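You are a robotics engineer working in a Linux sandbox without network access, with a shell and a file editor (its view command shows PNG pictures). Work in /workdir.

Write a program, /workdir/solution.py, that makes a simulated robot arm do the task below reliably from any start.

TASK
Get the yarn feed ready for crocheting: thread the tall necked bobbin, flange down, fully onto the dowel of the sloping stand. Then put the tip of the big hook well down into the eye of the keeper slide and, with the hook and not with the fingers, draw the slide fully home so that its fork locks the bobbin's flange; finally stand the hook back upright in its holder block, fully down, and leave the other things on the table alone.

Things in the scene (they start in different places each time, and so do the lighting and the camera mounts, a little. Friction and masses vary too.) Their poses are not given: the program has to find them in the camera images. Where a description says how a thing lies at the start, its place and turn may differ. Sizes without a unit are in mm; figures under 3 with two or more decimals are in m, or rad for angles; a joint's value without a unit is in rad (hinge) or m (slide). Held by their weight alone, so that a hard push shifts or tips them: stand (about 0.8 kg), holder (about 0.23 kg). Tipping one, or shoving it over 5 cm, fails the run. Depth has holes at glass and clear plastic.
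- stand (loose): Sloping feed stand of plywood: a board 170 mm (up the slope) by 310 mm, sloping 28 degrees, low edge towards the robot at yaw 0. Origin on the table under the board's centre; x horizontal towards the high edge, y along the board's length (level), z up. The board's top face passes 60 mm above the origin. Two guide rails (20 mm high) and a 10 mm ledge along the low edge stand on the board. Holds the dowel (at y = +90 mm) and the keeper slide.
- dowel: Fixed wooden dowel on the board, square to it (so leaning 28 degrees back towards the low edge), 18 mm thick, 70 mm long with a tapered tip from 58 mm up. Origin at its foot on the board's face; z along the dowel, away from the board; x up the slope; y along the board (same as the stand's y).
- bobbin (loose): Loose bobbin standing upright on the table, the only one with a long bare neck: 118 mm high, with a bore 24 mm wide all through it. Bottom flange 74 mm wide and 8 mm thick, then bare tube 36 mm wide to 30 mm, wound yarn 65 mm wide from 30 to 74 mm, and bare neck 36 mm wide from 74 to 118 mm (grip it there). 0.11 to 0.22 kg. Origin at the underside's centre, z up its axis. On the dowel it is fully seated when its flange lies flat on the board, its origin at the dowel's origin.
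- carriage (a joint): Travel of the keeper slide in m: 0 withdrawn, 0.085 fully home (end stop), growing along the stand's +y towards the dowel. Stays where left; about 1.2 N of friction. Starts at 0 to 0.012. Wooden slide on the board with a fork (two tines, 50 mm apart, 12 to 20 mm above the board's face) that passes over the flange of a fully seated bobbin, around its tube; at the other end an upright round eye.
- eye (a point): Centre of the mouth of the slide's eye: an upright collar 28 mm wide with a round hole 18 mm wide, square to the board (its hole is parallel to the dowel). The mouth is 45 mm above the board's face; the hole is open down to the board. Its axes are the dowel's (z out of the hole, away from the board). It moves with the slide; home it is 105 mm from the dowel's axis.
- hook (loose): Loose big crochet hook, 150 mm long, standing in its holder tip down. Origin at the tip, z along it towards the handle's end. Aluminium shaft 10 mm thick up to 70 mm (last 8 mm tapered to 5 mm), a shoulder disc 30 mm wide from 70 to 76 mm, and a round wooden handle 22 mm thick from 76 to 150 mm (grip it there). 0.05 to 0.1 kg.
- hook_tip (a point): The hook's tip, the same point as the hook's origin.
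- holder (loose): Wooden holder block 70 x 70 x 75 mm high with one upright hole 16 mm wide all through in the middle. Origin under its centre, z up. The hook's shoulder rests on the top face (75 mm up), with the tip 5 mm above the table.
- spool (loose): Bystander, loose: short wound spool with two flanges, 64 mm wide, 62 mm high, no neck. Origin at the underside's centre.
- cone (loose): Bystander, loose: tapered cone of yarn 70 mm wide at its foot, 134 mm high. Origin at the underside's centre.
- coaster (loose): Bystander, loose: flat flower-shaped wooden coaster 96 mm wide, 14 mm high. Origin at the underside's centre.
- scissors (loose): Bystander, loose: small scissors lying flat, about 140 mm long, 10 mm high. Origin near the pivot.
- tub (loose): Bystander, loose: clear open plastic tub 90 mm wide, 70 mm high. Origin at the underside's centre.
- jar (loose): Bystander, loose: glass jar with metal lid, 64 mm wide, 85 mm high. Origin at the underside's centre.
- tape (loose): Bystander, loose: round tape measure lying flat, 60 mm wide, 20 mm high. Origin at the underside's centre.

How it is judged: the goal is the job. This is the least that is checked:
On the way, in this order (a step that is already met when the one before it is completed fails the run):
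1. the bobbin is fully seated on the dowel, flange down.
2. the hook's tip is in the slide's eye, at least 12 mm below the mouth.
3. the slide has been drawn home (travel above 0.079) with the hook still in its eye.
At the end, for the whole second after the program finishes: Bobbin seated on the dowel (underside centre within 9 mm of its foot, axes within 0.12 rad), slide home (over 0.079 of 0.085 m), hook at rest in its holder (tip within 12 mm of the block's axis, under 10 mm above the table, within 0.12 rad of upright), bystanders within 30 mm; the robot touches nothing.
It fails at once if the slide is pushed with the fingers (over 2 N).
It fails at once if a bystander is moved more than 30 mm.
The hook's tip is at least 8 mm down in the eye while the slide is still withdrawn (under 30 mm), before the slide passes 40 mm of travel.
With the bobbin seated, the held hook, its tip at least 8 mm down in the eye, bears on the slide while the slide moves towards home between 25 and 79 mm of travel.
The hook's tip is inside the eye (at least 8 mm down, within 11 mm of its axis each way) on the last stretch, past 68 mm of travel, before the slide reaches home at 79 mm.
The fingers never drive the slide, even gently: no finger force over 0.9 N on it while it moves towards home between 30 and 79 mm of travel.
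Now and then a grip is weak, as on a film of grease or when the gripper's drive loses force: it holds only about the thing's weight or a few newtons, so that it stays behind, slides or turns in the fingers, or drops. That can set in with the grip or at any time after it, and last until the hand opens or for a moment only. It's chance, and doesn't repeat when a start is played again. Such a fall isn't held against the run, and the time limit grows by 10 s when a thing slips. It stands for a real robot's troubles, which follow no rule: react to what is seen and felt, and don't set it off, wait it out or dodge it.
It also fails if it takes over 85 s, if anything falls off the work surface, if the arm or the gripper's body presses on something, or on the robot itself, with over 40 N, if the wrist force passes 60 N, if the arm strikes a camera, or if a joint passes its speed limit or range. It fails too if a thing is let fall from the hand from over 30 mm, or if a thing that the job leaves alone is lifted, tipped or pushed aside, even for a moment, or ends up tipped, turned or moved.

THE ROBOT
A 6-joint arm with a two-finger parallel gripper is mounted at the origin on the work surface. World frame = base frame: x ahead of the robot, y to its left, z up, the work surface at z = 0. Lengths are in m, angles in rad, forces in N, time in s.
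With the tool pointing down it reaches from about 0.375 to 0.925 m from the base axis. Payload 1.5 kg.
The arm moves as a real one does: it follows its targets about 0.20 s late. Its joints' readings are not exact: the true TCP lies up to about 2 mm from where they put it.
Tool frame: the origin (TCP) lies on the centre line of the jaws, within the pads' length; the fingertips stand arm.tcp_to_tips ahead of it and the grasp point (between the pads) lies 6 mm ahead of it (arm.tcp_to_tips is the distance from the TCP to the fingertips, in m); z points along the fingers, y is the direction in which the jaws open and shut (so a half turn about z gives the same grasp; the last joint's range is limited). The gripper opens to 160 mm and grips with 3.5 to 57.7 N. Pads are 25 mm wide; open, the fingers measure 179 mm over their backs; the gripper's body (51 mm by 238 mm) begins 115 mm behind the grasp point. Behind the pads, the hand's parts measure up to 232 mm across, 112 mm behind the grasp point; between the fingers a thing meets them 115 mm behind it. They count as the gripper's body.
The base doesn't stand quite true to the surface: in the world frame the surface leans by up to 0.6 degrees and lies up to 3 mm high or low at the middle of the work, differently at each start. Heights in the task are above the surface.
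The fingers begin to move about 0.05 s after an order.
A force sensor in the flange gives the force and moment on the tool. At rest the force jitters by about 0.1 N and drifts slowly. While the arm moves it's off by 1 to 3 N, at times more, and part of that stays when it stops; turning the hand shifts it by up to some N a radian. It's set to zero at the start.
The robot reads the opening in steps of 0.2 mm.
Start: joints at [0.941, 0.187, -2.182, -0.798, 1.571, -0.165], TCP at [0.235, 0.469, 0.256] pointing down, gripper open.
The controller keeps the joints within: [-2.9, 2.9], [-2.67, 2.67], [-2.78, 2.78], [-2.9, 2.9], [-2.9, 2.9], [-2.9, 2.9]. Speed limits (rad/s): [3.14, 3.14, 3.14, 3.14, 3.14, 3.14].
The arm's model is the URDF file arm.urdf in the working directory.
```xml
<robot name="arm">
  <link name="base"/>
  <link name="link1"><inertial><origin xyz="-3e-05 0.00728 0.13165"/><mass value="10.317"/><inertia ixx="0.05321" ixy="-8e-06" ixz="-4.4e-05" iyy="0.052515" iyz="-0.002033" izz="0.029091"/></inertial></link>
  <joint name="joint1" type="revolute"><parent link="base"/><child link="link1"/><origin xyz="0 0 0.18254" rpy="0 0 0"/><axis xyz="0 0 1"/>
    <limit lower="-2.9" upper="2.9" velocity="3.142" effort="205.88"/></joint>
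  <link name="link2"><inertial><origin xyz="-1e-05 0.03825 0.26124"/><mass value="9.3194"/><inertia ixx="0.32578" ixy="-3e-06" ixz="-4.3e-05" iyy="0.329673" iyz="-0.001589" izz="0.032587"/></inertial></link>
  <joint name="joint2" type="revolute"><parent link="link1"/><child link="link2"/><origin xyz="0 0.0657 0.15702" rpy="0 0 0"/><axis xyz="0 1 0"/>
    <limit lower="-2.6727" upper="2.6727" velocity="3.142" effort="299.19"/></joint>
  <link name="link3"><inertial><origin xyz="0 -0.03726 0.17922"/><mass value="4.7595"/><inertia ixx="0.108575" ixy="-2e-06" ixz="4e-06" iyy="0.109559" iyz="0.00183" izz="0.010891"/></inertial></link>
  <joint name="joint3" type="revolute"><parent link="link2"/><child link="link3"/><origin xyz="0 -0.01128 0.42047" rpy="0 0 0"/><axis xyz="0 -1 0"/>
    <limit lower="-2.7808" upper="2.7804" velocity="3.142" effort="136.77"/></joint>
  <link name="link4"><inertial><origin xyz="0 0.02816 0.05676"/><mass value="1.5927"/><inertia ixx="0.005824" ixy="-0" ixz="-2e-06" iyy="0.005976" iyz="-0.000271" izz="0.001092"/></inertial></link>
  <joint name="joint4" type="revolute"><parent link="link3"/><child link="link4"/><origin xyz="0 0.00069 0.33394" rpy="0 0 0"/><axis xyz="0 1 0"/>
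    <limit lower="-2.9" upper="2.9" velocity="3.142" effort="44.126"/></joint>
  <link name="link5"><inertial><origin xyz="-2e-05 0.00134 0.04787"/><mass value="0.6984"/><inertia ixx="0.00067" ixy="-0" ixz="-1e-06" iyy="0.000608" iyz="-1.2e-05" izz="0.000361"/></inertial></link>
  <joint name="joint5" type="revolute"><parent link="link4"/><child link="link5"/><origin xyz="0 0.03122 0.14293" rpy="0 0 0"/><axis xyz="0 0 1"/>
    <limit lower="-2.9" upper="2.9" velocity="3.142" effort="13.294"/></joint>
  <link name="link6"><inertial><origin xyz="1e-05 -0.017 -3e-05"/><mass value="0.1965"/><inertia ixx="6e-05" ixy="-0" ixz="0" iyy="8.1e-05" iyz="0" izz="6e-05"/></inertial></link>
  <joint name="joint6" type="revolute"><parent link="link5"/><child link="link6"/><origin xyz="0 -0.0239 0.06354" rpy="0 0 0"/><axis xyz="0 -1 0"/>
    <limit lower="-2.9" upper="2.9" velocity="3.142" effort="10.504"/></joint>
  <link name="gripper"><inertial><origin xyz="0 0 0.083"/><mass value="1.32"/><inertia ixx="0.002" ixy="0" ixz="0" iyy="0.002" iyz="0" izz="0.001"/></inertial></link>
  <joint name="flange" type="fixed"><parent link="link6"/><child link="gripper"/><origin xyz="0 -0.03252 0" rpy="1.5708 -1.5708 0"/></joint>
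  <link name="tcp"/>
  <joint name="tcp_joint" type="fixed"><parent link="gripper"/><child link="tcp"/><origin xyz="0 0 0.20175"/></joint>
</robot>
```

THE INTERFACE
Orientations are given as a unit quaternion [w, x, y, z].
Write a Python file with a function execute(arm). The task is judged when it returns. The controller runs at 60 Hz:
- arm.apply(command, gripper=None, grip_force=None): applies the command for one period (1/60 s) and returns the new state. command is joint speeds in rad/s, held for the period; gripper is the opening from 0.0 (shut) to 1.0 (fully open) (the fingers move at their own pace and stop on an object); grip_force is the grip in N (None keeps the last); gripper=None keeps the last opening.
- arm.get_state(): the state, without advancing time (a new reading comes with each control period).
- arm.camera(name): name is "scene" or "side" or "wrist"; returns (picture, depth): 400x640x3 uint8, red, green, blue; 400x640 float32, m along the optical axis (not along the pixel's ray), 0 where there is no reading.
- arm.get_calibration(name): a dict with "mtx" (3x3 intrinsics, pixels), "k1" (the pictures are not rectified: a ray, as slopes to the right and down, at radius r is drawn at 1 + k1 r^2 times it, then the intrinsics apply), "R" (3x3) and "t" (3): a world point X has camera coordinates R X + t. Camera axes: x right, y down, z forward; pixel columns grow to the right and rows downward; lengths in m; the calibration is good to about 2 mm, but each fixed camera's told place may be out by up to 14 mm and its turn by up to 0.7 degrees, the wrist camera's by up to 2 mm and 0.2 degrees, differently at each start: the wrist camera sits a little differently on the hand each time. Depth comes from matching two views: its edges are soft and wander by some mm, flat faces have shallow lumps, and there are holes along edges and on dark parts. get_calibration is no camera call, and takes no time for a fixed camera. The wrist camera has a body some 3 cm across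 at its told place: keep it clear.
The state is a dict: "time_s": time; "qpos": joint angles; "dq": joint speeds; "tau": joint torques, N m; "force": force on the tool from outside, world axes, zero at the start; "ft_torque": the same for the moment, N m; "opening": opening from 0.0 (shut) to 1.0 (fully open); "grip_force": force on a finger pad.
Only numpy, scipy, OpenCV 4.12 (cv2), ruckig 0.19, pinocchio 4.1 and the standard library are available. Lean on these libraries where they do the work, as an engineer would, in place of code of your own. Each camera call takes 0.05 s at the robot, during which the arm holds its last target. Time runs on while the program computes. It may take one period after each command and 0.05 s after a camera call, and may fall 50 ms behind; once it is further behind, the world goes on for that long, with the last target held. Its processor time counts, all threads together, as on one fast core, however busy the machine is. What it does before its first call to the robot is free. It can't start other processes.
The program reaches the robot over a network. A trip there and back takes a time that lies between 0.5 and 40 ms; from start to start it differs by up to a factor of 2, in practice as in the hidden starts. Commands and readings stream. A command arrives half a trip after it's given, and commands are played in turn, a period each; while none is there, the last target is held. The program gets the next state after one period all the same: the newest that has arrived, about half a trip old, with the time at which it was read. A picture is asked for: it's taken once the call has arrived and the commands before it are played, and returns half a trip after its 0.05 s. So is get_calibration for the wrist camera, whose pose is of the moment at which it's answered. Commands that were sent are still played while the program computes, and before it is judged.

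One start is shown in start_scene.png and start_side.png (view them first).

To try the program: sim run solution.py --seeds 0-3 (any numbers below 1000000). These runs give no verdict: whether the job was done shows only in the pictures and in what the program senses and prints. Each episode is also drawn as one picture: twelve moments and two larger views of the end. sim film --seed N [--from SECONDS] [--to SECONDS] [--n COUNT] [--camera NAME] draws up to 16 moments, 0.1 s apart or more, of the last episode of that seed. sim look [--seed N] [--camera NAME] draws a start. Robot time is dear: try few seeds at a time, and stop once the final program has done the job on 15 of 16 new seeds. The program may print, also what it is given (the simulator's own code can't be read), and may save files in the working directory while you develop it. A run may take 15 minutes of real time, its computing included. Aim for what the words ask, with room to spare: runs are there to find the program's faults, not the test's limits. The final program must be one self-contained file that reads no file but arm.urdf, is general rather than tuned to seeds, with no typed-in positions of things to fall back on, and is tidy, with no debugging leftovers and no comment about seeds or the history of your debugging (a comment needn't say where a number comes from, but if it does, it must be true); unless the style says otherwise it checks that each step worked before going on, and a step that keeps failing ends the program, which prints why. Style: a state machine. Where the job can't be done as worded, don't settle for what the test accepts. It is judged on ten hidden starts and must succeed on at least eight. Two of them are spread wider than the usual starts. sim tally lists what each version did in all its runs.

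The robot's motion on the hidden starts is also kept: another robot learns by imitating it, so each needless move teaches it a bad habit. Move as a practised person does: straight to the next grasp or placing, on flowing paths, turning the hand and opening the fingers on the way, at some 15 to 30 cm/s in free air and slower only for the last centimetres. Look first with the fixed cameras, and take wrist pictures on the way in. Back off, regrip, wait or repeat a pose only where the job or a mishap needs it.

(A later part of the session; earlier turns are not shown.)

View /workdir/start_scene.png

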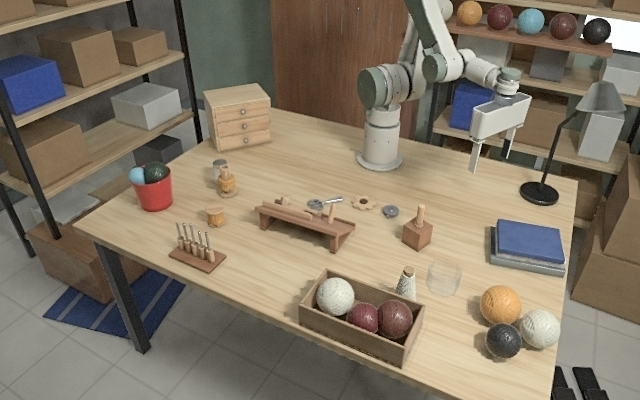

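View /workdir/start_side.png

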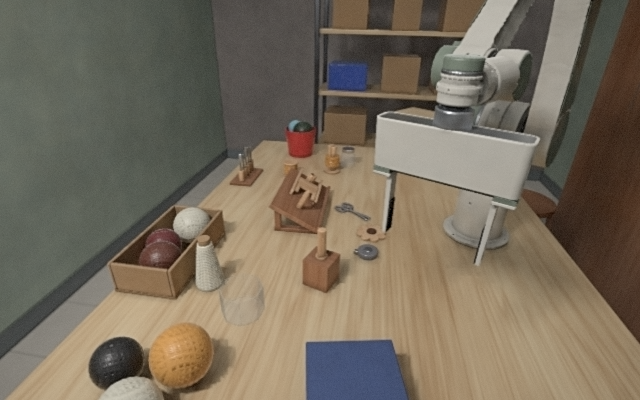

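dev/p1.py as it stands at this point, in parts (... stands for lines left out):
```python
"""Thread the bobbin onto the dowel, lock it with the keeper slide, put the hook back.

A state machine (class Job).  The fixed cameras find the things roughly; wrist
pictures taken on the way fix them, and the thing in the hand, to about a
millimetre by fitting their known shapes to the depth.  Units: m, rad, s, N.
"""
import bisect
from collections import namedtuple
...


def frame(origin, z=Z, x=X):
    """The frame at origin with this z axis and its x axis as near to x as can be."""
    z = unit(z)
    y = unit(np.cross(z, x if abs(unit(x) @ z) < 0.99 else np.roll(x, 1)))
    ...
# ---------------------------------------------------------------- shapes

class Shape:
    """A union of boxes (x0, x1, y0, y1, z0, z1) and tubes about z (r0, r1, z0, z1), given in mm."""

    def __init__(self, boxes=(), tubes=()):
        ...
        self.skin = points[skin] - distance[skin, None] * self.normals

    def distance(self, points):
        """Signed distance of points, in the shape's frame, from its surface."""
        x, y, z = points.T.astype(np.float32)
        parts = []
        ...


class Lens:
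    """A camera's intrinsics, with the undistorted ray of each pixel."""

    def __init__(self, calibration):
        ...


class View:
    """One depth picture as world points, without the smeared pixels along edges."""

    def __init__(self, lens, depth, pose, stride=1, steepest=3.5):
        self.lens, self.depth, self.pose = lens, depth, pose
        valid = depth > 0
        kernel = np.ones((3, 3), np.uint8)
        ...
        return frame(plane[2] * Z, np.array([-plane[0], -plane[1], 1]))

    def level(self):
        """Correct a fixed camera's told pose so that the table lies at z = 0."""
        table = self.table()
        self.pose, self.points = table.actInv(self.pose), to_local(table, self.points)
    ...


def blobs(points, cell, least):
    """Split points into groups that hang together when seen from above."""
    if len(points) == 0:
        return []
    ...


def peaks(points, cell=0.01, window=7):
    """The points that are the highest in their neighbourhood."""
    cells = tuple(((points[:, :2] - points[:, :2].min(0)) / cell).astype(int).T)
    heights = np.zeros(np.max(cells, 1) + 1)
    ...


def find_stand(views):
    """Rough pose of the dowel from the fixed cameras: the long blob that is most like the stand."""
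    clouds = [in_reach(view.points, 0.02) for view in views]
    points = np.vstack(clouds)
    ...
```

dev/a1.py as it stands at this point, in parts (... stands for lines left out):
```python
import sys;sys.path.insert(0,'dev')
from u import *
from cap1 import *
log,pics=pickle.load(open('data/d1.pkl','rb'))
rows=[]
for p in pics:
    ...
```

```bash
cd /workdir; cat > solution.py <<'E'
"""Thread the bobbin onto the dowel, lock it with the keeper slide, put the hook back.

A state machine (class Job).  The fixed cameras find the things roughly.  Wrist
pictures taken on the way fix them, and the thing in the hand, by fitting their
known shapes to the depth.  Units are m, rad, s and N unless stated.
"""
from collections import Counter, deque
from dataclasses import dataclass

import cv2
import numpy as np
import pinocchio as pin
import ruckig
from scipy import ndimage
from scipy.interpolate import CubicHermiteSpline
from scipy.spatial.distance import cdist

cv2.setNumThreads(1)


# ---------------------------------------------------------------- geometry

X, Y, Z = np.eye(3)
FLAT = X + Y


def unit(v):
    return v / max(np.linalg.norm(v), 1e-9)


def angle_between(a, b):
    return float(np.arccos(np.clip(a @ b, -1, 1)))


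def frame(origin, z=Z, x=X):
    """The frame at origin with this z axis and its x axis as near to x as can be."""
    z = unit(z)
    y = unit(np.cross(z, x if abs(unit(x) @ z) < 0.99 else np.roll(x, 1)))
    return pin.SE3(np.column_stack([np.cross(y, z), y, z]), np.array(origin, float))


def shift(x=0.0, y=0.0, z=0.0):
    return pin.SE3(np.eye(3), np.array([x, y, z], float))


def turn(axis, angle):
    return pin.SE3(pin.exp3(axis * angle), np.zeros(3))


def axis_of(pose, index=2):
    return pose.rotation[:, index].copy()


def to_local(pose, points):
    return (points - pose.translation) @ pose.rotation


def to_world(pose, points):
    return points @ pose.rotation.T + pose.translation


def at_most(points, count):
    return points[np.linspace(0, len(points) - 1, min(count, len(points))).astype(int)]


class Shape:
    """A union of boxes (x0, x1, y0, y1, z0, z1) and tubes about z (r0, r1, z0, z1), given in mm."""

    def __init__(self, boxes=(), tubes=(), samples=40000):
        self.boxes = np.array(boxes, np.float32).reshape(-1, 3, 2) / 1000
        self.tubes = np.array(tubes, np.float32).reshape(-1, 2, 2) / 1000
        spans = list(self.boxes) + [[(-r[1], r[1]), (-r[1], r[1]), z] for r, z in self.tubes]
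        self.low, self.high = np.min(spans, 0)[:, 0], np.max(spans, 0)[:, 1]
        points = np.random.default_rng(0).uniform(self.low - 0.003, self.high + 0.003, (samples, 3))
        distance, normal = self.distance_and_normal(points)
        close = np.flatnonzero((distance > 0) & (distance < 0.003))[:600]
        self.normals = normal[close]
        self.skin = points[close] - distance[close, None] * self.normals

    def distance(self, points):
        """Signed distance of points, in the shape's frame, from its surface."""
        x, y, z = points.T.astype(np.float32)
        parts = []
        for spans, coords in ((self.boxes, (x, y, z)), (self.tubes, (np.hypot(x, y), z))):
            if len(spans):
                gap = np.array([np.maximum(spans[:, i, :1] - c, c - spans[:, i, 1:])
                                for i, c in enumerate(coords)])
                outside = np.sqrt((np.maximum(gap, 0) ** 2).sum(0))
                parts.append((outside + np.minimum(gap.max(0), 0)).min(0))
        return np.min(parts, 0)

    def distance_and_normal(self, points, step=2e-4):
        probes = points[None] + step * np.array([0 * X, X, Y, Z])[:, None]
        d = self.distance(probes.reshape(-1, 3)).reshape(4, -1).astype(float)
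        return d[0], (d[1:] - d[0]).T / step

    def near(self, pose, points, margin):
        """Mask of the points that lie within margin of the shape at pose."""
        local = to_local(pose, points)
        mask = ((local > self.low - margin) & (local < self.high + margin)).all(1)
        mask[mask] = self.distance(local[mask]) < margin
        return mask


# ---------------------------------------------------------------- the things

SOLID = -50  # inner radius of a tube that has no bore
BLOCK = (-35, 35, -35, 35, 0, 75)
BOARD = (-85, 85, -245, 65, -12, 0)
HOLDER = Shape([BLOCK])
# The stand in the dowel's frame: board, ledge, rails and dowel.
STAND = Shape([BOARD, (-85, -77, -245, 65, 0, 10), (37, 47, -240, -50, 0, 20), (-47, -37, -240, -50, 0, 20)],
              [(SOLID, 9, 0, 60), (SOLID, 6, 60, 68)])
# The slide, with its origin on the board under the eye: body, tines and collar.
SLIDE = Shape([(-35, 35, 14, 75, 8, 20), (25, 35, 75, 117, 12, 20), (-35, -25, 75, 117, 12, 20)],
              [(9, 14.3, 8, 45)])
# Plainer shapes, for first guesses and for the distant fixed cameras.
STAND_OUTLINE = Shape([BOARD, (-47, 47, -200, -50, 0, 20)], [(SOLID, 9, 0, 66)])
BOBBIN_OUTLINE = Shape(tubes=[(SOLID, 32.5, 0, 74), (SOLID, 18, 0, 118)])
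HOLDER_WITH_HOOK = Shape([BLOCK], [(SOLID, 15, 75, 81), (SOLID, 11, 81, 155)])

SLOPE = np.radians(28)
DOWEL_ON_STAND = shift(y=0.090, z=0.060) * turn(Y, -SLOPE)
DOWEL_LENGTH = 0.070
EYE_HEIGHT = 0.045
EYE_HOME = -0.105
EYE_PLAY = 0.004
HOOK_DEPTH = 0.032
FULL_TRAVEL = 0.085
HOLDER_HEIGHT = 0.075
HOOK_REST = 0.005


@dataclass(frozen=True)
class Thing:
    """A thing to be carried; grip is where on its axis it is gripped, width how thick it is there."""
    name: str
    shape: Shape
    grip: float
    width: float
    grip_force: float


BOBBIN = Thing("bobbin", Shape(tubes=[(12, 37, 0, 8), (12, 18.4, 0, 118), (12, 32.5, 30, 74)]), 0.098, 0.036, 35)
HOOK = Thing("hook", Shape(tubes=[(SOLID, 3.5, 0, 8), (SOLID, 5, 6, 70), (SOLID, 15, 70, 76), (SOLID, 11, 76, 150)]),
             0.120, 0.022, 30)


def slide_pose(dowel, travel):
    return dowel * shift(y=EYE_HOME - FULL_TRAVEL + travel)


def hand_shape(opening):
    """Fingers, body and camera in the tool's frame."""
    inner = 500 * opening
    return Shape([(-13, 13, inner, inner + 12, -112, 17), (-13, 13, -inner - 12, -inner, -112, 17),
                  (-27, 27, -120, 120, -200, -105), (25, 97, -32, 20, -205, -160)], samples=0)


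# ---------------------------------------------------------------- seeing

FREE, AXIAL, ON_TABLE, UPRIGHT, SIDEWAYS = range(6), range(5), (0, 1, 5), (0, 1, 2), (0, 1)
ROUGH = (0.04, 0.03, 0.02, 0.015, 0.012)
CLOSER = (0.012, 0.008, 0.006)
FINE = (0.005, 0.004, 0.003, 0.003)


class Lens:
    """A camera's intrinsics, with the undistorted ray of each pixel."""

    def __init__(self, calibration):
        matrix = np.array(calibration["mtx"], float)
        self.focal, self.centre, self.k1 = float(matrix[0, 0]), matrix[:2, 2], float(calibration["k1"])
        down, right = np.mgrid[:400, :640].astype(np.float32)
        right, down = (right - float(self.centre[0])) / self.focal, (down - float(self.centre[1])) / self.focal
        scale = np.ones_like(right)
        radius2 = right ** 2 + down ** 2
        for _ in range(6):
            scale = 1 / (1 + self.k1 * radius2 * scale ** 2)
        self.rays = np.dstack([right * scale, down * scale, np.ones_like(scale)])

    def project(self, points):
        slopes = points[:, :2] / np.maximum(points[:, 2:], 0.01)
        radius2 = np.minimum((slopes ** 2).sum(1, keepdims=True), 4)
        return slopes * (1 + self.k1 * radius2) * self.focal + self.centre


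def told_pose(calibration):
    return pin.SE3(np.array(calibration["R"], float), np.array(calibration["t"], float)).inverse()


class View:
    """One depth picture as world points, without the smeared pixels along edges.

    pause is called between pieces of work, so that the arm can keep moving.
    """

    def __init__(self, lens, depth, pose, stride, pause=lambda: None):
        self.lens, self.depth, self.pose, self.pause = lens, depth, pose, pause
        valid = depth > 0
        kernel = np.ones((3, 3), np.uint8)
        span = cv2.dilate(depth, kernel) - cv2.erode(np.where(valid, depth, np.float32(9)), kernel)
        keep = (valid & (span < 10 * depth / lens.focal))[::stride, ::stride]
        self.points = to_world(pose, lens.rays[::stride, ::stride][keep] * depth[::stride, ::stride][keep][:, None])

    def table(self):
        """A frame on the table's plane, under or over the world's origin."""
        points = at_most(self.points, 8000)
        points = points[(np.hypot(points[:, 0] - 0.5, points[:, 1]) < 0.6) & (abs(points[:, 2]) < 0.04)]
        rows = np.column_stack([points[:, :2], np.ones(len(points))])
        plane = np.array([0, 0, np.median(points[:, 2])])
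        for gate in (0.02, 0.01, 0.006, 0.004):
            flat = abs(rows @ plane - points[:, 2]) < gate
            plane = np.linalg.lstsq(rows[flat], points[flat, 2], rcond=None)[0]
        return frame(plane[2] * Z, np.array([-plane[0], -plane[1], 1]))

    def level(self):
        """Correct a fixed camera's told pose so that the table lies at z = 0."""
        table = self.table()
        self.pose, self.points = table.actInv(self.pose), to_local(table, self.points)

    def drop(self, shape, pose, margin):
        """Forget the points that belong to the shape at pose."""
        self.points = self.points[~shape.near(pose, self.points, margin)]

    def normals(self, points, reach=2):
        """Directions, in the world, in which the seen surface faces at these points."""
        column, row = np.rint(self.lens.project(to_local(self.pose, points))).astype(int).T
        column, row = column.clip(reach, 639 - reach), row.clip(reach, 399 - reach)
        left, right, up, down = (self.lens.rays[row + i, column + j] * self.depth[row + i, column + j, None]
                                 for i, j in ((0, -reach), (0, reach), (-reach, 0), (reach, 0)))
        normals = np.cross(down - up, right - left) @ self.pose.rotation.T
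        return normals / np.maximum(np.linalg.norm(normals, axis=1, keepdims=True), 1e-12)

    def fit(self, shape, pose, freedoms, gates, points=None, count=700, pivot=pin.SE3.Identity()):
        """Robust Gauss-Newton fit of a shape, one step per gate (the distance beyond which points are ignored).

        freedoms are the parts of the twist, in the frame pose * pivot, that may change.
        """
        freedoms = list(freedoms)
        points = self.points if points is None else points
        points = at_most(points[shape.near(pose, points, 1.5 * gates[0])], count)
        facing = self.normals(points)
        damping = np.diag(np.array([0.3, 0.3, 0.3, 6e-4, 6e-4, 6e-4])[freedoms])
        for gate in gates:
            local = to_local(pose, points)
            distance, normal = shape.distance_and_normal(local)
            alike = (normal * (facing @ pose.rotation)).sum(1) > np.where(distance > 0, -0.3, 0.3)
            weight = alike * np.maximum(1 - (distance / gate) ** 2, 0) ** 2
            normal = normal @ pivot.rotation
            jacobian = np.hstack([normal, np.cross(to_local(pivot, local), normal)])[:, freedoms]
            twist = np.zeros(6)
            twist[freedoms] = np.linalg.solve((jacobian.T * weight) @ jacobian + damping,
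                                              jacobian.T @ (weight * distance))
            pose = pose * pivot * pin.exp6(twist) * pivot.inverse()
        self.pause()
        return pose

    def evidence(self, shape, pose, tolerance):
        """Shares of the shape's near side that are seen where expected, and that are seen through."""
        relative = self.pose.actInv(pose)
        skin = to_world(relative, shape.skin)
        skin = skin[((shape.normals @ relative.rotation.T) * skin).sum(1) < -0.3 * np.linalg.norm(skin, axis=1)]
        column, row = np.rint(self.lens.project(skin)).astype(int).T
        inside = (column >= 0) & (column < 640) & (row >= 0) & (row < 400)
        measured = self.depth[row[inside], column[inside]]
        beyond = (measured - skin[inside, 2])[measured > 0]
        total = max(len(skin), 1)
        return (abs(beyond) < tolerance).sum() / total, (beyond > tolerance).sum() / total

    def shows(self, shape, pose):
        """Whether a wrist picture bears out the shape at pose."""
        seen, through = self.evidence(shape, pose, 0.005)
        return seen > 0.15 and through < 0.6 * seen

    def likeness(self, shape, pose, around, tolerance):
        """How well the shape at pose matches the picture and accounts for the points around it: 3 at best."""
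        seen, through = self.evidence(shape, pose, 2 * tolerance)
        return 2 * shape.near(pose, around, tolerance).sum() / max(len(around), 5) + seen - through


def blobs(points, cell, least):
    """Split points into groups that hang together when seen from above."""
    if len(points) == 0:
        return []
    cells = ((points[:, :2] - points[:, :2].min(0)) / cell).astype(int)
    grid = np.zeros(cells.max(0) + 1, bool)
    grid[tuple(cells.T)] = True
    labels = ndimage.label(grid, np.ones((3, 3)))[0][tuple(cells.T)]
    return [points[labels == k] for k in np.flatnonzero(np.bincount(labels) >= least)]


def peaks(points, cell=0.01, window=7):
    """The points that are the highest in their neighbourhood."""
    if len(points) == 0:
        return points
    cells = tuple(((points[:, :2] - points[:, :2].min(0)) / cell).astype(int).T)
    heights = np.zeros(np.max(cells, 1) + 1)
    np.maximum.at(heights, cells, points[:, 2])
    return points[points[:, 2] == ndimage.maximum_filter(heights, window)[cells]]


def within(points, centre, radius):
    return points[np.hypot(points[:, 0] - centre[0], points[:, 1] - centre[1]) < radius]


def in_reach(points, lowest, highest=0.2):
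    points = points[(points[:, 2] > lowest) & (points[:, 2] < highest) & (points[:, 0] > 0.05)]
    radius = np.hypot(points[:, 0], points[:, 1])
    return points[(radius > 0.25) & (radius < 1.0)]


def find_stand(views):
    """Rough pose of the dowel from the fixed cameras: the long blob that is most like the stand."""
    clouds = [in_reach(view.points, 0.02) for view in views]
    points = np.vstack(clouds)
    best, best_score = None, 1.3
    for blob in blobs(points[points[:, 2] > 0.08], 0.012, 60):
        centre = blob.mean(0) * FLAT
        along = np.append(np.linalg.eigh(np.cov(blob[:, :2].T))[1][:, 1], 0)
        ends = np.percentile((blob - centre) @ along, [1, 99])
        if not 0.18 < ends[1] - ends[0] < 0.6:
            continue
        uphill = np.cross(along, Z) * np.sign(np.cross(along, Z) @ centre)
        slack = max(abs(ends[1] - ends[0] - 0.31) / 2, 0.03)
        for offset in (-slack, 0, slack):
            guess = frame(centre + (ends.mean() + offset) * along - 0.035 * uphill, Z, uphill) * DOWEL_ON_STAND
            poses, score = [], 0
            for view, cloud in zip(views, clouds):
                close = within(cloud, centre, 0.3)
                dowel = view.fit(STAND_OUTLINE, guess, ON_TABLE, ROUGH, close, 300, DOWEL_ON_STAND.inverse())
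                x, y, z = to_local(dowel, close).T
                around = close[(abs(x) < 0.1) & (abs(y + 0.09) < 0.17) & (z > -0.015)]
                score += view.likeness(STAND_OUTLINE, dowel, around, 0.008) / len(views)
                poses.append(dowel)
            if score > best_score:
                best, best_score = pin.SE3.Interpolate(*poses, 0.5), score
    return best


def find_upright(view, points, shape, short):
    """Scores and poses, best first, of a tall thing on the table whose top may be seen up to short too low."""
    found = []
    for top in peaks(points):
        if not -0.012 < shape.high[2] - top[2] < short:
            continue
        close = within(points, top, 0.09)
        head = within(close[close[:, 2] > top[2] - 0.025], top, 0.045)
        pose = frame((np.median(head, 0) + 0.007 * unit(top - view.pose.translation)) * FLAT)
        pose = view.fit(shape, pose, ON_TABLE, ROUGH[1:] + CLOSER[:2], close, 250)
        around = within(close[close[:, 2] > min(0.082, top[2] - 0.02)], pose.translation, 0.06)
        found.append((view.likeness(shape, pose, around, 0.008), pose))
    return sorted(found, key=lambda candidate: -candidate[0])


# ---------------------------------------------------------------- moving

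PERIOD = 1 / 60
EXPOSURE = 0.054  # from a picture's taking to the first reading after it
FULL_OPENING = 0.160
GRASP_POINT = 0.006
# The controller's first target; the joints rest up to half a degree off it.
START_JOINTS = np.array([0.941, 0.187, -2.182, -0.798, 1.571, -0.165])
DOWN = np.diag([1.0, -1.0, -1.0])
CRUISE = 0.28


class Failed(Exception):
    """A step did not work; state is where to carry on, or None if there is no way on."""

    def __init__(self, why, state=None):
        super().__init__(why)
        self.state = state


def coordinates(pose):
    """A tool pose as x, y, z, roll, pitch, yaw, with the yaw within half a turn of the arm's bearing."""
    roll, pitch, yaw = pin.rpy.matrixToRpy(pose.rotation @ DOWN)
    bearing = np.arctan2(pose.translation[1], pose.translation[0])
    return np.r_[pose.translation, roll, pitch, bearing + (yaw - bearing + np.pi) % (2 * np.pi) - np.pi]


def tool_pose(x):
    return pin.SE3(pin.rpy.rpyToMatrix(*x[3:]) @ DOWN, x[:3].copy())


class Stroke:
    """One rest-to-rest displacement of the tool.  Strokes add up, so overlapping ones flow into each other."""

    def __init__(self, delta, speed, bow=np.zeros(3), rate=1.0):
        self.delta, self.bow, self.time = delta, np.r_[bow, 0, 0, 0], 0.0
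        self.length = max(np.hypot(np.linalg.norm(delta[:3]), 2.3 * np.linalg.norm(bow)),
                          0.22 * np.linalg.norm(delta[3:]), 1e-6)
        limits = ruckig.InputParameter(1)
        limits.target_position = [self.length]
        limits.max_velocity, limits.max_acceleration, limits.max_jerk = [speed], [0.9 * rate ** 2], [6.0 * rate ** 3]
        self.profile = ruckig.Trajectory(1)
        ruckig.Ruckig(1).calculate(limits, self.profile)
        self.duration = self.profile.duration

    def ahead(self):
        """The part of the displacement that is still to come."""
        done = self.profile.at_time(min(self.time, self.duration))[0][0] / self.length
        return (1 - done) * (self.delta - 4 * done * self.bow)


class Robot:
    """The arm as a tool that follows strokes, with its gripper, force sensor and wrist camera."""

    def __init__(self, arm):
        self.model = pin.buildModelFromUrdf("arm.urdf")
        self.data = self.model.createData()
        self.tcp = self.model.getFrameId("tcp")
        self.arm = arm
        self.state = arm.get_state()
        joints = np.array(self.state["qpos"])
        self.joints = START_JOINTS.copy() if abs(joints - START_JOINTS).max() < 0.02 else joints
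        self.goal = coordinates(self.forward(self.joints))
        self.target, self.velocity = self.goal.copy(), np.zeros(6)
        self.strokes = []
        self.forces = deque([np.zeros(3)] * 12, 12)
        self.jaws, self.squeeze, self.holding = FULL_OPENING, None, None
        calibration = arm.get_calibration("wrist")
        self.lens = Lens(calibration)
        self.mount = self.forward(joints).actInv(told_pose(calibration))

    def forward(self, joints):
        pin.framesForwardKinematics(self.model, self.data, joints)
        return self.data.oMf[self.tcp].copy()

    def inverse(self, pose, joints, steps):
        for _ in range(steps):
            error = pin.log6(self.forward(joints).actInv(pose)).vector
            jacobian = pin.computeFrameJacobian(self.model, self.data, joints, self.tcp)
            step = np.linalg.solve(jacobian.T @ jacobian + 1e-5 * np.eye(6), jacobian.T @ error)
            joints = joints + step / max(1, abs(step).max() / 0.5)
        return joints

    def reaches(self, pose):
        """Whether the pose is had with room to the joints' limits, to singular poses and to the arm's own base."""
        x = coordinates(pose)
        bearing = np.arctan2(x[1], x[0])
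        joints = self.inverse(pose, np.array([bearing, 0.4, -1.8, -0.6, 1.57, bearing - x[5]]), 10)
        error = np.linalg.norm(pin.log6(self.forward(joints).actInv(pose)).vector)
        wrist = self.data.oMi[4].translation
        clear = wrist[0] * np.cos(joints[0]) + wrist[1] * np.sin(joints[0]) > 0.16 and wrist[2] > 0.2
        return (error < 1e-3 and clear and -2.68 < joints[2] < -0.45 and abs(joints[4] - 1.57) < 1.1
                and abs(joints[3:]).max() < 2.8)

    def links(self):
        """The joints' places and the TCP, from the base outwards."""
        tcp = self.pose.translation
        return np.array([joint.translation for joint in self.data.oMi] + [tcp])

    @property
    def pose(self):
        return self.forward(np.array(self.state["qpos"]))

    @property
    def opening(self):
        return self.state["opening"] * FULL_OPENING

    def force(self, readings=3):
        return np.mean(list(self.forces)[-readings:], 0)

    def tick(self):
        """One control period: follow the strokes, and notice if the thing in the hand is lost."""
        for pace in (1, 0.7, 0.4, 0.15):
            for stroke in self.strokes:
                stroke.time += pace * PERIOD
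            target = self.goal - sum(stroke.ahead() for stroke in self.strokes)
            speeds = (self.inverse(tool_pose(target), self.joints, 2) - self.joints) / PERIOD
            if abs(speeds).max() < 2.0:
                break
            for stroke in self.strokes:
                stroke.time -= pace * PERIOD
        speeds /= max(1, abs(speeds).max() / 2.0)
        self.strokes = [stroke for stroke in self.strokes if stroke.time < stroke.duration]
        self.target, self.velocity = target, (target - self.target) / PERIOD
        self.joints = self.joints + speeds * PERIOD
        self.state = self.arm.apply(speeds, self.jaws / FULL_OPENING, self.squeeze)
        self.forces.append(np.array(self.state["force"]))
        if self.holding and self.opening < self.holding.width - 0.008:
            thing, self.holding = self.holding, None
            raise Failed(f"the {thing.name} slipped out of the fingers", "search")

    def move(self, pose, speed=CRUISE, bow=np.zeros(3), rate=1.0):
        """Start a stroke from the present goal to pose, on top of the strokes that are running."""
        goal = coordinates(pose)
        self.strokes.append(Stroke(goal - self.goal, speed, bow, rate))
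        self.goal = goal

    def move_by(self, offset, speed=CRUISE, rate=1.0):
        self.move(shift(*offset) * tool_pose(self.goal), speed, rate=rate)

    def time_left(self):
        return max((stroke.duration - stroke.time for stroke in self.strokes), default=0.0)

    def run(self, leaving=0.0):
        """Follow the strokes until they have this much time left."""
        while self.time_left() > leaving:
            self.tick()

    def wait(self, seconds):
        for _ in range(round(seconds / PERIOD)):
            self.tick()

    def settle(self):
        """Finish the strokes and let the arm catch up."""
        self.run()
        for _ in range(24):
            if np.linalg.norm(self.pose.translation - self.goal[:3]) < 0.0012:
                break
            self.tick()

    def brake(self):
        """Abandon the strokes and come smoothly to rest."""
        stroke = Stroke(self.velocity * 0.25, CRUISE)
        stroke.time = stroke.duration / 2
        self.strokes, self.goal = [stroke], self.target + stroke.ahead()

    def freeze(self):
        """Stop where the arm is, not where its target has run ahead to."""
        self.strokes, self.goal = [], self.target.copy()
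        self.move(self.pose, rate=4)

    def press(self, direction, stages, limit):
        """Move along direction in stages of (distance, speed); stop and return True on meeting limit newtons."""
        rest = self.force(12)
        stages = deque(stages)
        trailing = 0.25
        while trailing > 0:
            if stages and self.time_left() < 0.16:
                distance, speed = stages.popleft()
                self.move_by(distance * direction, speed)
            elif not self.strokes:
                trailing -= PERIOD
            self.tick()
            if (rest - self.force()) @ direction > limit:
                self.freeze()
                return True
        return False

    def grip(self, thing):
        """Close on the thing; return whether the fingers stopped on something of its width."""
        self.jaws, self.squeeze = 0.0, thing.grip_force
        openings = deque(maxlen=5)
        for _ in range(60):
            self.tick()
            openings.append(self.opening)
            if len(openings) == 5 and np.ptp(openings) < 0.0005 and self.opening < thing.width + 0.012:
                break
        if abs(self.opening - thing.width) < 0.006:
            self.holding = thing
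        return self.holding is not None

    def let_go(self, opening):
        self.holding, self.jaws = None, opening
        start = self.opening
        for _ in range(30):
            self.tick()
            if self.opening > min(start + 0.012, opening - 0.002):
                break

    def look(self):
        """A wrist picture without the hand itself; view.tool is the tool's pose when it was taken."""
        before = self.state
        depth = self.arm.camera("wrist")[1]
        after = self.arm.get_state()
        times = [before["time_s"], max(after["time_s"], before["time_s"] + 1e-3)]
        path = CubicHermiteSpline(times, [before["qpos"], after["qpos"]], [before["dq"], after["dq"]])
        tool = self.forward(path(times[1] - EXPOSURE))
        hand = hand_shape(self.opening)
        self.tick()
        view = View(self.lens, depth, tool * self.mount, 2, self.tick)
        view.tool, view.ground = tool, view.table()
        view.points = view.points[to_local(view.ground, view.points)[:, 2] > 0.004]
        self.tick()
        view.drop(hand, tool, 0.004)
        return view


# ---------------------------------------------------------------- the job

JAW_ROOM = 0.034  # the jaws open this much wider than the thing
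HEADROOM = 0.022  # over obstacles
GLASS_HEIGHT = 0.085  # things up to this height may be missing from the depth
ATTEMPTS = 4


def grasp_of(thing, lean):
    """The thing's pose in the tool's frame when its axis leans by lean from the fingers, towards the camera."""
    return shift(z=GRASP_POINT) * turn(X, np.pi) * turn(Y, -lean) * shift(z=-thing.grip)


class Job:
    """The state machine.  Each state is a method that returns the name of the next, or raises Failed."""

    def __init__(self, arm):
        self.arm = arm
        self.robot = Robot(arm)
        self.thing = BOBBIN  # the thing being handled
        self.in_hand = None  # its pose in the tool's frame while it is held
        self.poses = {}  # of the things that are not held
        self.dowel = self.holder = self.bobbin_place = None
        self.travel = 0.006
        self.locked = False
        self.clutter = None  # points on everything else that stands on the table
        self.rough = {"stand", "bobbin", "hook"}  # seen by the fixed cameras only

    def run(self):
        state, failures = "survey", Counter()
        while state != "done":
            try:
                state = getattr(self, state)()
            except Failed as failure:
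                failures[state, self.thing.name] += 1
                self.robot.brake()
                if failure.state is None or failures[state, self.thing.name] >= ATTEMPTS:
                    print(f"Giving up in state '{state}': {failure}.")
                    self.robot.holding = None
                    self.robot.settle()
                    return
                print(f"In state '{state}': {failure}; going on with '{failure.state}'.")
                state = failure.state
        print("Done: the bobbin is seated and locked, and the hook is back in its holder.")

    # ------------------------------------------------------------ states

    def survey(self):
        """Find the stand, the holder and the bobbin with the fixed cameras."""
        views = self.fixed_views()
        self.dowel = find_stand(views)
        if self.dowel is None:
            raise Failed("the stand is not to be seen", "survey")
        for view in views:
            view.drop(STAND, self.dowel, 0.028)
        found = []
        for shape, short in ((HOLDER_WITH_HOOK, 0.085), (BOBBIN_OUTLINE, 0.02)):
            for view in views:
                candidates = find_upright(view, in_reach(view.points, 0.012), shape, short)
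                if candidates and candidates[0][0] > 1.9:
                    break
            else:
                raise Failed("the holder or the bobbin is not to be seen", "survey")
            found.append(candidates[0][1])
            for view in views:
                view.drop(shape, found[-1], 0.035)
        self.holder, self.bobbin_place = found
        self.poses = {BOBBIN: self.bobbin_place, HOOK: self.holder * shift(z=HOOK_REST)}
        points = at_most(np.vstack([in_reach(view.points, 0.025, 0.45) for view in views]), 6000)
        links = self.robot.links()
        own = cdist(points, np.linspace(links[:-1], links[1:], 6).reshape(-1, 3)).min(1) < 0.15
        self.clutter = points[~(own & (points[:, 2] > 0.19))]
        return "fetch"

    def fetch(self):
        """Go to the thing, grip it and lift it clear."""
        robot, thing = self.robot, self.thing
        grasp, tool = self.choose_grasp()
        robot.jaws = thing.width + JAW_ROOM
        way_in = self.way_out(self.poses[thing])
        hover = self.cross(tool, way_in, 0.05)
        robot.run(leaving=0.5)
        for _ in range(3):
            seen = self.locate(robot.look())
            if seen:
                tool = frame(self.poses[thing].translation, axis_of(self.poses[thing]),
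                             axis_of(tool * grasp, 0)) * grasp.inverse()
                robot.move(shift(*hover * way_in) * tool)
                break
            robot.run()
        else:
            raise Failed(f"the {thing.name} is not where it was expected", "search")
        robot.run(leaving=0.25)
        robot.move(tool, 0.18)
        robot.run()
        robot.wait(0.08)
        if not robot.grip(thing):
            robot.let_go(thing.width + JAW_ROOM)
            raise Failed(f"the fingers missed the {thing.name}", "search")
        place = self.poses.pop(thing)
        self.in_hand = robot.pose.actInv(place)
        state = "thread" if thing is BOBBIN else "stow" if self.locked else "engage"
        clear = HOLDER_HEIGHT if thing is HOOK and axis_of(place)[2] > 0.7 else 0.03
        self.withdraw(way_in, clear, (self.holder if self.locked else self.dowel).translation)
        self.rise(way_in, robot.pose, 0.025)
        if self.check_grip(robot.look()):
            raise Failed(f"the {thing.name} slid in the fingers", "regrip")
        return state

    def thread(self):
        """Slide the bobbin down the dowel, let go, and see that it is seated."""
        robot = self.robot
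        self.aim(lambda: self.dowel, DOWEL_LENGTH, self.see_stand)
        if self.lower(self.dowel, DOWEL_LENGTH, -0.0015) > 0.005:
            self.back_out(self.dowel, DOWEL_LENGTH)
            raise Failed("the bobbin stuck before it was seated", "thread")
        self.release(self.dowel, self.holder.translation)
        view = robot.look()
        self.see_stand(view)
        if not self.locate(view):
            raise Failed("the bobbin is not on the dowel", "search")
        if not self.sits_in(self.poses[BOBBIN], self.dowel):
            raise Failed("the bobbin is not fully seated", "fetch")
        self.thing = HOOK
        return "fetch"

    def engage(self):
        """Put the hook's tip well down into the slide's eye."""
        self.aim(lambda: slide_pose(self.dowel, self.travel), EYE_HEIGHT, self.see_stand)
        eye = slide_pose(self.dowel, self.travel)
        self.lower(eye, EYE_HEIGHT, EYE_HEIGHT - HOOK_DEPTH)
        self.check_grip(self.robot.look())
        tip = eye.actInv(self.robot.pose * self.in_hand).translation
        if np.hypot(tip[0], tip[1]) > 0.008 or tip[2] > EYE_HEIGHT - 0.02:
            self.back_out(eye, EYE_HEIGHT)
            raise Failed("the hook's tip did not go down into the eye", "engage")
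        return "draw"

    def draw(self):
        """Draw the slide against its end stop with the hook."""
        robot = self.robot
        along = axis_of(self.dowel, 1)
        tip = self.dowel.actInv(tool_pose(robot.goal) * self.in_hand).translation
        way = EYE_HOME + EYE_PLAY - tip[1]
        robot.press(along, [(way - 0.005, 0.09), (0.008, 0.02)], 4.5)
        robot.move_by(-0.003 * along)
        view = robot.look()
        self.travel = FULL_TRAVEL + min(self.dowel.actInv(view.tool * self.in_hand).translation[1]
                                        - EYE_PLAY - EYE_HOME, 0)
        slipped = self.check_grip(view)
        self.see_stand(view)
        if self.travel < FULL_TRAVEL - 0.003:
            raise Failed(f"the slide stopped at {1000 * self.travel:.0f} mm", "regrip" if slipped else "draw")
        self.locked = True
        self.withdraw(axis_of(self.dowel), HOOK_DEPTH + 0.012, self.holder.translation)
        return "stow"

    def stow(self):
        """Stand the hook in its holder, let go, and see that it is fully down."""
        robot = self.robot
        self.aim(lambda: self.holder, HOLDER_HEIGHT, self.see_holder)
        if self.lower(self.holder, HOLDER_HEIGHT, HOOK_REST - 0.0015) > HOOK_REST + 0.006:
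            self.back_out(self.holder, HOLDER_HEIGHT)
            raise Failed("the hook stuck before it was down in the holder", "stow")
        self.release(self.holder * shift(z=HOOK_REST), self.holder.translation)
        view = robot.look()
        self.see_holder(view)
        if not self.locate(view):
            raise Failed("the hook is not in the holder", "search")
        if not self.sits_in(self.poses[HOOK], self.holder * shift(z=HOOK_REST)):
            raise Failed("the hook is not fully down in the holder", "fetch")
        robot.settle()
        return "done"

    def regrip(self):
        raise Failed("no regrip yet")

    def search(self):
        raise Failed("no search yet")

    # ------------------------------------------------------------ looking

    def fixed_views(self):
        views = []
        for name in ("scene", "side"):
            calibration = self.arm.get_calibration(name)
            views.append(View(Lens(calibration), self.arm.camera(name)[1], told_pose(calibration), 1))
            views[-1].level()
        return views

    def see_stand(self, view):
        """Update the dowel's pose and the slide's travel; return whether the picture shows the stand."""
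        dowel, points = self.dowel, within(view.points, (self.dowel * shift(y=-0.09)).translation, 0.24)
        for thing, pose in self.poses.items():
            points = points[~thing.shape.near(pose, points, 0.006)]
        if "stand" in self.rough:
            dowel = view.fit(STAND_OUTLINE, view.ground * dowel, ON_TABLE, ROUGH, points,
                             pivot=DOWEL_ON_STAND.inverse())
            dowel = view.fit(STAND, dowel, FREE, CLOSER + CLOSER, points)
        slide = view.fit(SLIDE, slide_pose(dowel, self.travel), [1], CLOSER,
                         points[to_local(dowel, points)[:, 2] > 0.006])
        dowel = view.fit(STAND, dowel, FREE, CLOSER[1:] + FINE, points[~SLIDE.near(slide, points, 0.003)], 1500)
        if not view.shows(STAND, dowel):
            return False
        travel = dowel.actInv(slide).translation[1] + FULL_TRAVEL - EYE_HOME
        slide = view.fit(SLIDE, slide_pose(dowel, travel), [1], FINE, points[to_local(dowel, points)[:, 2] > 0.014])
        self.dowel, self.travel = dowel, dowel.actInv(slide).translation[1] + FULL_TRAVEL - EYE_HOME
        self.rough.discard("stand")
        return True

    def see_holder(self, view):
        """Update the holder's pose; return whether the picture shows it."""
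        holder = view.fit(HOLDER, self.holder, (0, 1, 2, 5), CLOSER + FINE, count=1500)
        if not view.shows(HOLDER, holder):
            return False
        self.holder = holder
        return True

    def locate(self, view):
        """Update the pose of the thing, which is not held; return whether the picture shows it."""
        thing, pose = self.thing, self.poses[self.thing]
        if thing.name not in self.rough:
            pose = view.fit(thing.shape, pose, AXIAL, CLOSER + FINE, self.loose_points(view))
            shown = view.shows(thing.shape, pose)
        else:
            outline = BOBBIN_OUTLINE if thing is BOBBIN else HOLDER_WITH_HOOK
            points = within(view.points, pose.translation, 0.1)
            level = to_local(view.ground, points)
            head = within(level[abs(level[:, 2] - outline.high[2] + 0.01) < 0.018], pose.translation, 0.06)
            if len(head) < 10:
                return False
            base = view.ground * shift(*np.median(head, 0)[:2])
            if thing is BOBBIN:
                pose = view.fit(thing.shape, base, UPRIGHT, CLOSER + FINE, points)
                shown = view.shows(thing.shape, pose)
                if shown:
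                    self.bobbin_place = pose
            else:
                top = within(level[abs(level[:, 2] - HOLDER_HEIGHT) < 0.004], np.median(head, 0), 0.06)
                yaw = np.radians(cv2.minAreaRect(top[:, :2].astype(np.float32))[2]) if len(top) else 0
                holder = view.fit(outline, base * turn(Z, yaw), (0, 1, 2, 5), CLOSER + FINE, points, 1500)
                pose = view.fit(thing.shape, holder * shift(z=HOOK_REST), SIDEWAYS, FINE,
                                points[level[:, 2] > HOLDER_HEIGHT + 0.008])
                shown = view.shows(outline, holder)
                if shown:
                    self.holder = holder
        if shown:
            self.poses[thing] = pose
            self.rough.discard(thing.name)
        return shown

    def loose_points(self, view):
        """The view's points that are not on the stand, the holder or the thing that is not being handled."""
        points = view.points
        for shape, pose in self.fixtures():
            points = points[~shape.near(pose, points, 0.003)]
        return points

    def fixtures(self):
        return ([(STAND, self.dowel), (SLIDE, slide_pose(self.dowel, self.travel)), (HOLDER, self.holder)]
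                + [(thing.shape, pose) for thing, pose in self.poses.items() if thing is not self.thing])

    def check_grip(self, view):
        """Measure where the thing is in the hand and take it out of the view; return whether it has slipped."""
        thing = self.thing
        expected = view.tool * self.in_hand
        pose = view.fit(thing.shape, expected, AXIAL, CLOSER + FINE, self.loose_points(view))
        if not view.shows(thing.shape, pose):
            raise Failed(f"the {thing.name} is not seen in the hand")
        self.in_hand = view.tool.actInv(pose)
        view.drop(thing.shape, pose, 0.006)
        slid = expected.actInv(pose).translation[2]
        return abs(slid) > 0.004 or angle_between(axis_of(expected), axis_of(pose)) > 0.07

    @staticmethod
    def sits_in(pose, seat):
        x, y, z = seat.actInv(pose).translation
        return np.hypot(x, y) < 0.008 and z < 0.0035 and angle_between(axis_of(pose), axis_of(seat)) < 0.09

    # ------------------------------------------------------------ planning

    def obstacles(self):
        return np.vstack([self.clutter] + [to_world(pose, shape.skin) for shape, pose in self.fixtures()])

    @staticmethod
    def way_out(pose):
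        """The direction in which a thing at pose is approached and lifted: along its axis unless it is lying."""
        return axis_of(pose) if axis_of(pose)[2] > 0.7 else Z

    def hand_poses(self, seat, grasp, heights):
        """Tool poses that put a thing, held as grasp, at seat and can be reached there and at heights above it.

        They differ by a turn about the thing's axis; the handiest comes first.
        """
        axis = axis_of(seat)
        ahead = unit(seat.translation * FLAT) + X if axis[2] > 0.97 else Z
        start = frame(seat.translation, axis, ahead) * frame(0 * Z, Z, grasp.rotation[0] - grasp.rotation[2]).inverse()
        hand = hand_shape(self.thing.width + JAW_ROOM)
        obstacles = within(self.obstacles(), seat.translation, 0.4)
        for spin in np.radians([0, 15, -15, 30, -30, 50, -50, 70, -70, 90, -90]):
            tool = start * turn(Z, spin) * grasp.inverse()
            if (all(self.robot.reaches(shift(*height * self.way_out(seat)) * tool) for height in heights)
                    and not hand.near(tool, obstacles, 0.012).any()):
                yield abs(spin), tool

    def choose_grasp(self):
        """The thing's pose in the hand and the tool's pose, for a grasp that serves the next placings too."""
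        thing, pose = self.thing, self.poses[self.thing]
        seats = ([(self.dowel, (0, 0.12))] if thing is BOBBIN else [(self.holder, (0, 0.11))] if self.locked else
                 [(slide_pose(self.dowel, 0), (0, 0.09)), (slide_pose(self.dowel, FULL_TRAVEL), (0, 0.09))])
        choices = []
        for lean in np.radians([25, 32, 18, 39, 10, 46]):
            grasp = grasp_of(thing, lean)
            steps = [next(self.hand_poses(seat, grasp, heights), None) for seat, heights in [(pose, (0, 0.1))] + seats]
            if all(steps):
                choices.append((sum(spin for spin, _ in steps), grasp, steps[0][1]))
                if choices[-1][0] == 0:
                    break
            self.robot.tick()
        if not choices:
            raise Failed(f"the {thing.name} cannot be reached")
        return min(choices, key=lambda choice: choice[0])[1:]

    def lowest(self, tool):
        """The lowest point of the hand, or of the thing in it, with the tool at this pose."""
        if self.robot.holding:
            points = to_world(tool * self.in_hand, self.thing.shape.skin)
            return np.append((tool * self.in_hand).translation[:2], points[:, 2].min())
        return tool.translation - 0.024 * Z

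    def skyline(self, path):
        """The height that the lowest point has to keep at each point of a path."""
        points = np.vstack([self.obstacles()] + [to_world(pose, thing.shape.skin) for thing, pose in self.poses.items()])
        points = points[points[:, 2] < 0.2]
        radius = 0.035 + (self.thing.shape.high[0] if self.robot.holding else 0.045)
        under = cdist(path[:, :2], points[:, :2]) < radius
        return np.maximum((under * points[:, 2]).max(1), GLASS_HEIGHT) + HEADROOM

    def height_needed(self, tool, towards, span):
        """How far the tool has to rise to clear what lies within span on the way towards a place."""
        low = self.lowest(tool)
        return self.skyline(np.linspace(low, low + span * unit((towards - low) * FLAT), 5)).max() - low[2]

    # ------------------------------------------------------------ moves

    def withdraw(self, direction, clear, towards):
        """Start out along direction: by clear to get free, and on as far as the way towards a place needs."""
        robot = self.robot
        tool = tool_pose(robot.goal)
        needed = self.height_needed(tool, towards, 0.06) / direction[2]
        self.overrun = 0.03
        robot.move_by((max(clear, needed - 0.02) + self.overrun) * direction, 0.22)

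    def rise(self, direction, start, distance):
        """Follow the strokes until the arm itself is distance along direction from start."""
        while self.robot.strokes and (self.robot.pose.translation - start.translation) @ direction < distance:
            self.robot.tick()

    def cross(self, tool, way_in, least):
        """Start the flight to a point at least this far before tool on the way in; return how far before it is."""
        robot = self.robot
        while np.linalg.norm(robot.goal[:3] - robot.target[:3]) > 0.03:
            robot.tick()
        start = tool_pose(robot.goal)
        hover = max(least, self.height_needed(shift(*least * way_in) * tool, start.translation, 0.05) / way_in[2] + least)
        end = shift(*hover * way_in) * tool
        middle = (start.translation + end.translation) * FLAT / 2
        radius = min(np.hypot(*start.translation[:2]), np.hypot(*end.translation[:2]), 0.45)
        bow = unit(middle) * max(radius - np.linalg.norm(middle), 0)
        share = np.linspace(0.12, 0.88, 20)[:, None]
        swell = 4 * share * (1 - share)
        path = (1 - share) * self.lowest(start) + share * self.lowest(end) + swell * bow
        bow[2] = max(((self.skyline(path) - path[:, 2]) / swell[:, 0]).max(), 0)
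        robot.move(end, CRUISE, bow)
        return hover

    def aim(self, seat, mouth, see):
        """Carry the thing to a point over the mouth of its seat, looking at both on the way in.

        seat() gives the seat's pose as last seen, see(view) updates it; the mouth is this high above it.
        """
        robot = self.robot
        step = next(self.hand_poses(seat(), self.in_hand, (0, mouth + 0.03)), None)
        if step is None:
            raise Failed(f"the {self.thing.name} cannot be placed as it is held", "regrip")
        ahead = axis_of(step[1] * self.in_hand, 0)

        def over(height):
            return frame((seat() * shift(z=height)).translation, axis_of(seat()), ahead) * self.in_hand.inverse()

        hover = self.cross(over(0), axis_of(seat()), mouth + 0.035)
        if "stand" in self.rough:
            robot.run(leaving=0.6)
            view = robot.look()
            self.check_grip(view)
            see(view)
            robot.move(over(hover))
        robot.run(leaving=0.2)
        robot.move(over(mouth + 0.018), 0.12)
        robot.run(leaving=0.3)
        view = robot.look()
        slipped = self.check_grip(view)
        if not see(view):
            raise Failed(f"the place for the {self.thing.name} is not to be seen")
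        if slipped:
            raise Failed(f"the {self.thing.name} slid in the fingers", "regrip")
        robot.move(over(mouth + 0.006), 0.1)

    def height_over(self, seat):
        return seat.actInv(self.robot.pose * self.in_hand).translation[2]

    def lower(self, seat, mouth, height):
        """Lower the thing from just over the mouth to a height over its seat; return how high it stops."""
        entry = 0.02
        last = 0.007 if height < HOOK_REST else 0.0
        stages = [(entry, 0.04), (mouth + 0.006 - entry - height - last, 0.09), (last, 0.02)]
        self.robot.press(-axis_of(seat), [stage for stage in stages if stage[0] > 0], 4.0)
        return self.height_over(seat)

    def back_out(self, seat, mouth):
        height = seat.actInv(tool_pose(self.robot.goal) * self.in_hand).translation[2]
        self.robot.move_by((mouth + 0.03 - height) * axis_of(seat), 0.15)
        self.robot.run()

    def release(self, seat, towards):
        """Let go of the thing at its seat and start away from it."""
        robot, thing = self.robot, self.thing
        robot.let_go(thing.width + JAW_ROOM)
        self.poses[thing] = seat
        start = robot.pose
        self.withdraw(axis_of(seat), thing.shape.high[2] - thing.grip + 0.02, towards)
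        self.rise(axis_of(seat), start, 0.015)


def execute(arm):
    Job(arm).run()
E
cat > dev/h.py <<'E'
# dev harness: logs states/pictures, traces the job
import sys,pickle,os,time,traceback,numpy as np
sys.path.insert(0,'/workdir')
import solution as S
np.set_printoptions(precision=1,suppress=True,linewidth=200)
class W:
    def __init__(s,a,fault=None): s.a=a;s.log=[];s.pics=[];s.tcp_to_tips=a.tcp_to_tips;s.fault=fault;s.job=None;s.name='';s.t0=0
    def apply(s,c,g=None,f=None):
        if s.fault: g,f=s.fault(s,g,f)
        st=s.a.apply(c,g,f);s.log.append((st,s.job.robot.target.copy(),s.name));return st
    def get_state(s): return s.a.get_state()
    def get_calibration(s,n): return s.a.get_calibration(n)
    def camera(s,n):
        b=s.a.get_state();r=s.a.camera(n);s.pics.append(dict(n=n,im=r,b=b,a=s.a.get_state(),name=s.name,fits=[]));return r
def execute(arm,fault=None):
    w=W(arm,fault);job=S.Job(w);w.job=job
    T=lambda:job.robot.state['time_s']
    def wrap(n):
        f=getattr(job,n)
        def g(*a,**k):
            w.name=n;w.t0=T();print(f'{T():5.2f} == {n}');return f(*a,**k)
        setattr(job,n,g)
    for n in 'survey fetch thread engage draw stow regrip search'.split(): wrap(n)
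    look=job.robot.look
    def lk():
        v=look();w.pics[-1].update(pose=v.pose.homogeneous,tool=v.tool.homogeneous,opening=job.robot.opening);v.rec=w.pics[-1];return v
    job.robot.look=lk
    sh=S.View.shows
    def shows(v,shape,pose):
        r=sh(v,shape,pose);nm={id(S.STAND):'stand',id(S.HOLDER):'holder',id(S.HOLDER_WITH_HOOK):'hwh',id(S.BOBBIN.shape):'bobbin',id(S.HOOK.shape):'hook',id(S.SLIDE):'slide'}[id(shape)]
        v.rec['fits'].append((nm,pose.homogeneous));e=v.evidence(shape,pose,.005)
        x=''
        if job.robot.holding and job.robot.holding.name==nm:
            h=v.tool.actInv(pose);g=(h*S.shift(z=job.thing.grip)).translation;a=S.axis_of(h)
            x=f' inhand {g*1e3} lean {np.degrees(np.arctan2(-a[0],-a[2])):.1f} roll {np.degrees(a[1]):.1f}'
        elif nm in('bobbin','hook'):
            seat=job.dowel if nm=='bobbin' else job.holder
            if np.linalg.norm(seat.actInv(pose).translation)<.03: x=f' inseat {seat.actInv(pose).translation*1e3} {np.degrees(S.angle_between(S.axis_of(seat),S.axis_of(pose))):.1f}deg'
        print(f'{T():5.2f}    p{len(w.pics)-1} {nm} {r} {e[0]:.2f}/{e[1]:.2f} {pose.translation*1e3}{x}');return r
    S.View.shows=shows
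    ss=job.see_stand
    def see(v):
        r=ss(v);v.rec['fits'].append(('slide',S.slide_pose(job.dowel,job.travel).homogeneous));print(f'         travel {job.travel*1e3:.1f}');return r
    job.see_stand=see
    pr=job.robot.press
    def press(d,*a):
        n=len(w.log);f0=job.robot.force(12);r=pr(d,*a);F=np.array([l[0]['force'] for l in w.log[n:]])-f0
        print(f'{T():5.2f}    press {r} axial {(-F@d).max():.1f} lateral {np.linalg.norm(F-np.outer(F@d,d),axis=1).max():.1f} short {(job.robot.pose.translation-w.log[-2][1][:3])@d*1e3:.1f}');return r
    job.robot.press=press
    try: job.run()
    except Exception: traceback.print_exc(file=sys.stdout)
    k=f"{arm.get_calibration('scene')['t'][0]:.6f}";print('KEY',k,f'{T():.1f}')
    pickle.dump(dict(log=w.log,pics=w.pics,cal={n:arm.get_calibration(n) for n in('scene','side','wrist')}),open(f'data/run/{k}.pkl','wb'))
E
mkdir -p data/run; cat > dev/go.sh <<'E'
#!/bin/bash
cd /workdir; sim run ${2:-dev/h.py} --seeds $1 > o.txt; python3 - <<'P'
import re,os
t=open('/workdir/o.txt').read()
for b in re.split(r'(?m)^(?=seed \d+:)',t):
    m=re.match(r'seed (\d+):',b);k=re.search(r'KEY (\S+)',b)
    if m and k and os.path.exists(f'/workdir/data/run/{k[1]}.pkl'): os.rename(f'/workdir/data/run/{k[1]}.pkl',f'/workdir/data/run/s{m[1]}.pkl')
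P
cat o.txt
E
chmod +x dev/go.sh
cat > dev/t5.py <<'E'
import sys,time,glob,pickle;sys.path.insert(0,'.')
from solution import *
import solution as S
np.set_printoptions(precision=3,suppress=True,linewidth=200)
wc=pickle.load(open('data/d1.pkl','rb'))[1][0]['c']
class A:
    def __init__(s,d): s.d=d
    def get_state(s): return s.d['s']
    def get_calibration(s,n): return s.d[n][1] if n in s.d else wc
    def camera(s,n): return s.d[n][0]
    def apply(s,*a): return s.d['s']
fu=S.find_upright
def f2(*a):
    r=fu(*a);print(np.array([x[0] for x in r[:2]]),end=' ');return r
S.find_upright=f2
for f in sorted(glob.glob('data/fx/*')):
    j=Job(A(pickle.load(open(f,'rb'))));t=time.time();print(f[-7:-4],end=' ')
    try:
        j.survey();t1=time.time();o=[]
        for th in(BOBBIN,HOOK):
            j.thing=th;g,tool=j.choose_grasp();o.append(np.degrees(coordinates(tool)[4:]).round())
        print(j.dowel.translation[:2],j.bobbin_place.translation[:2],j.holder.translation[:2],*o,round(t1-t,2),round(time.time()-t1,3))
    except Failed as e: print(e)
c=j.clutter;c=c[c[:,2]>.2]
for b in blobs(c,.02,3): print(b.min(0),b.max(0),len(b))
E
python3 dev/t5.py
```

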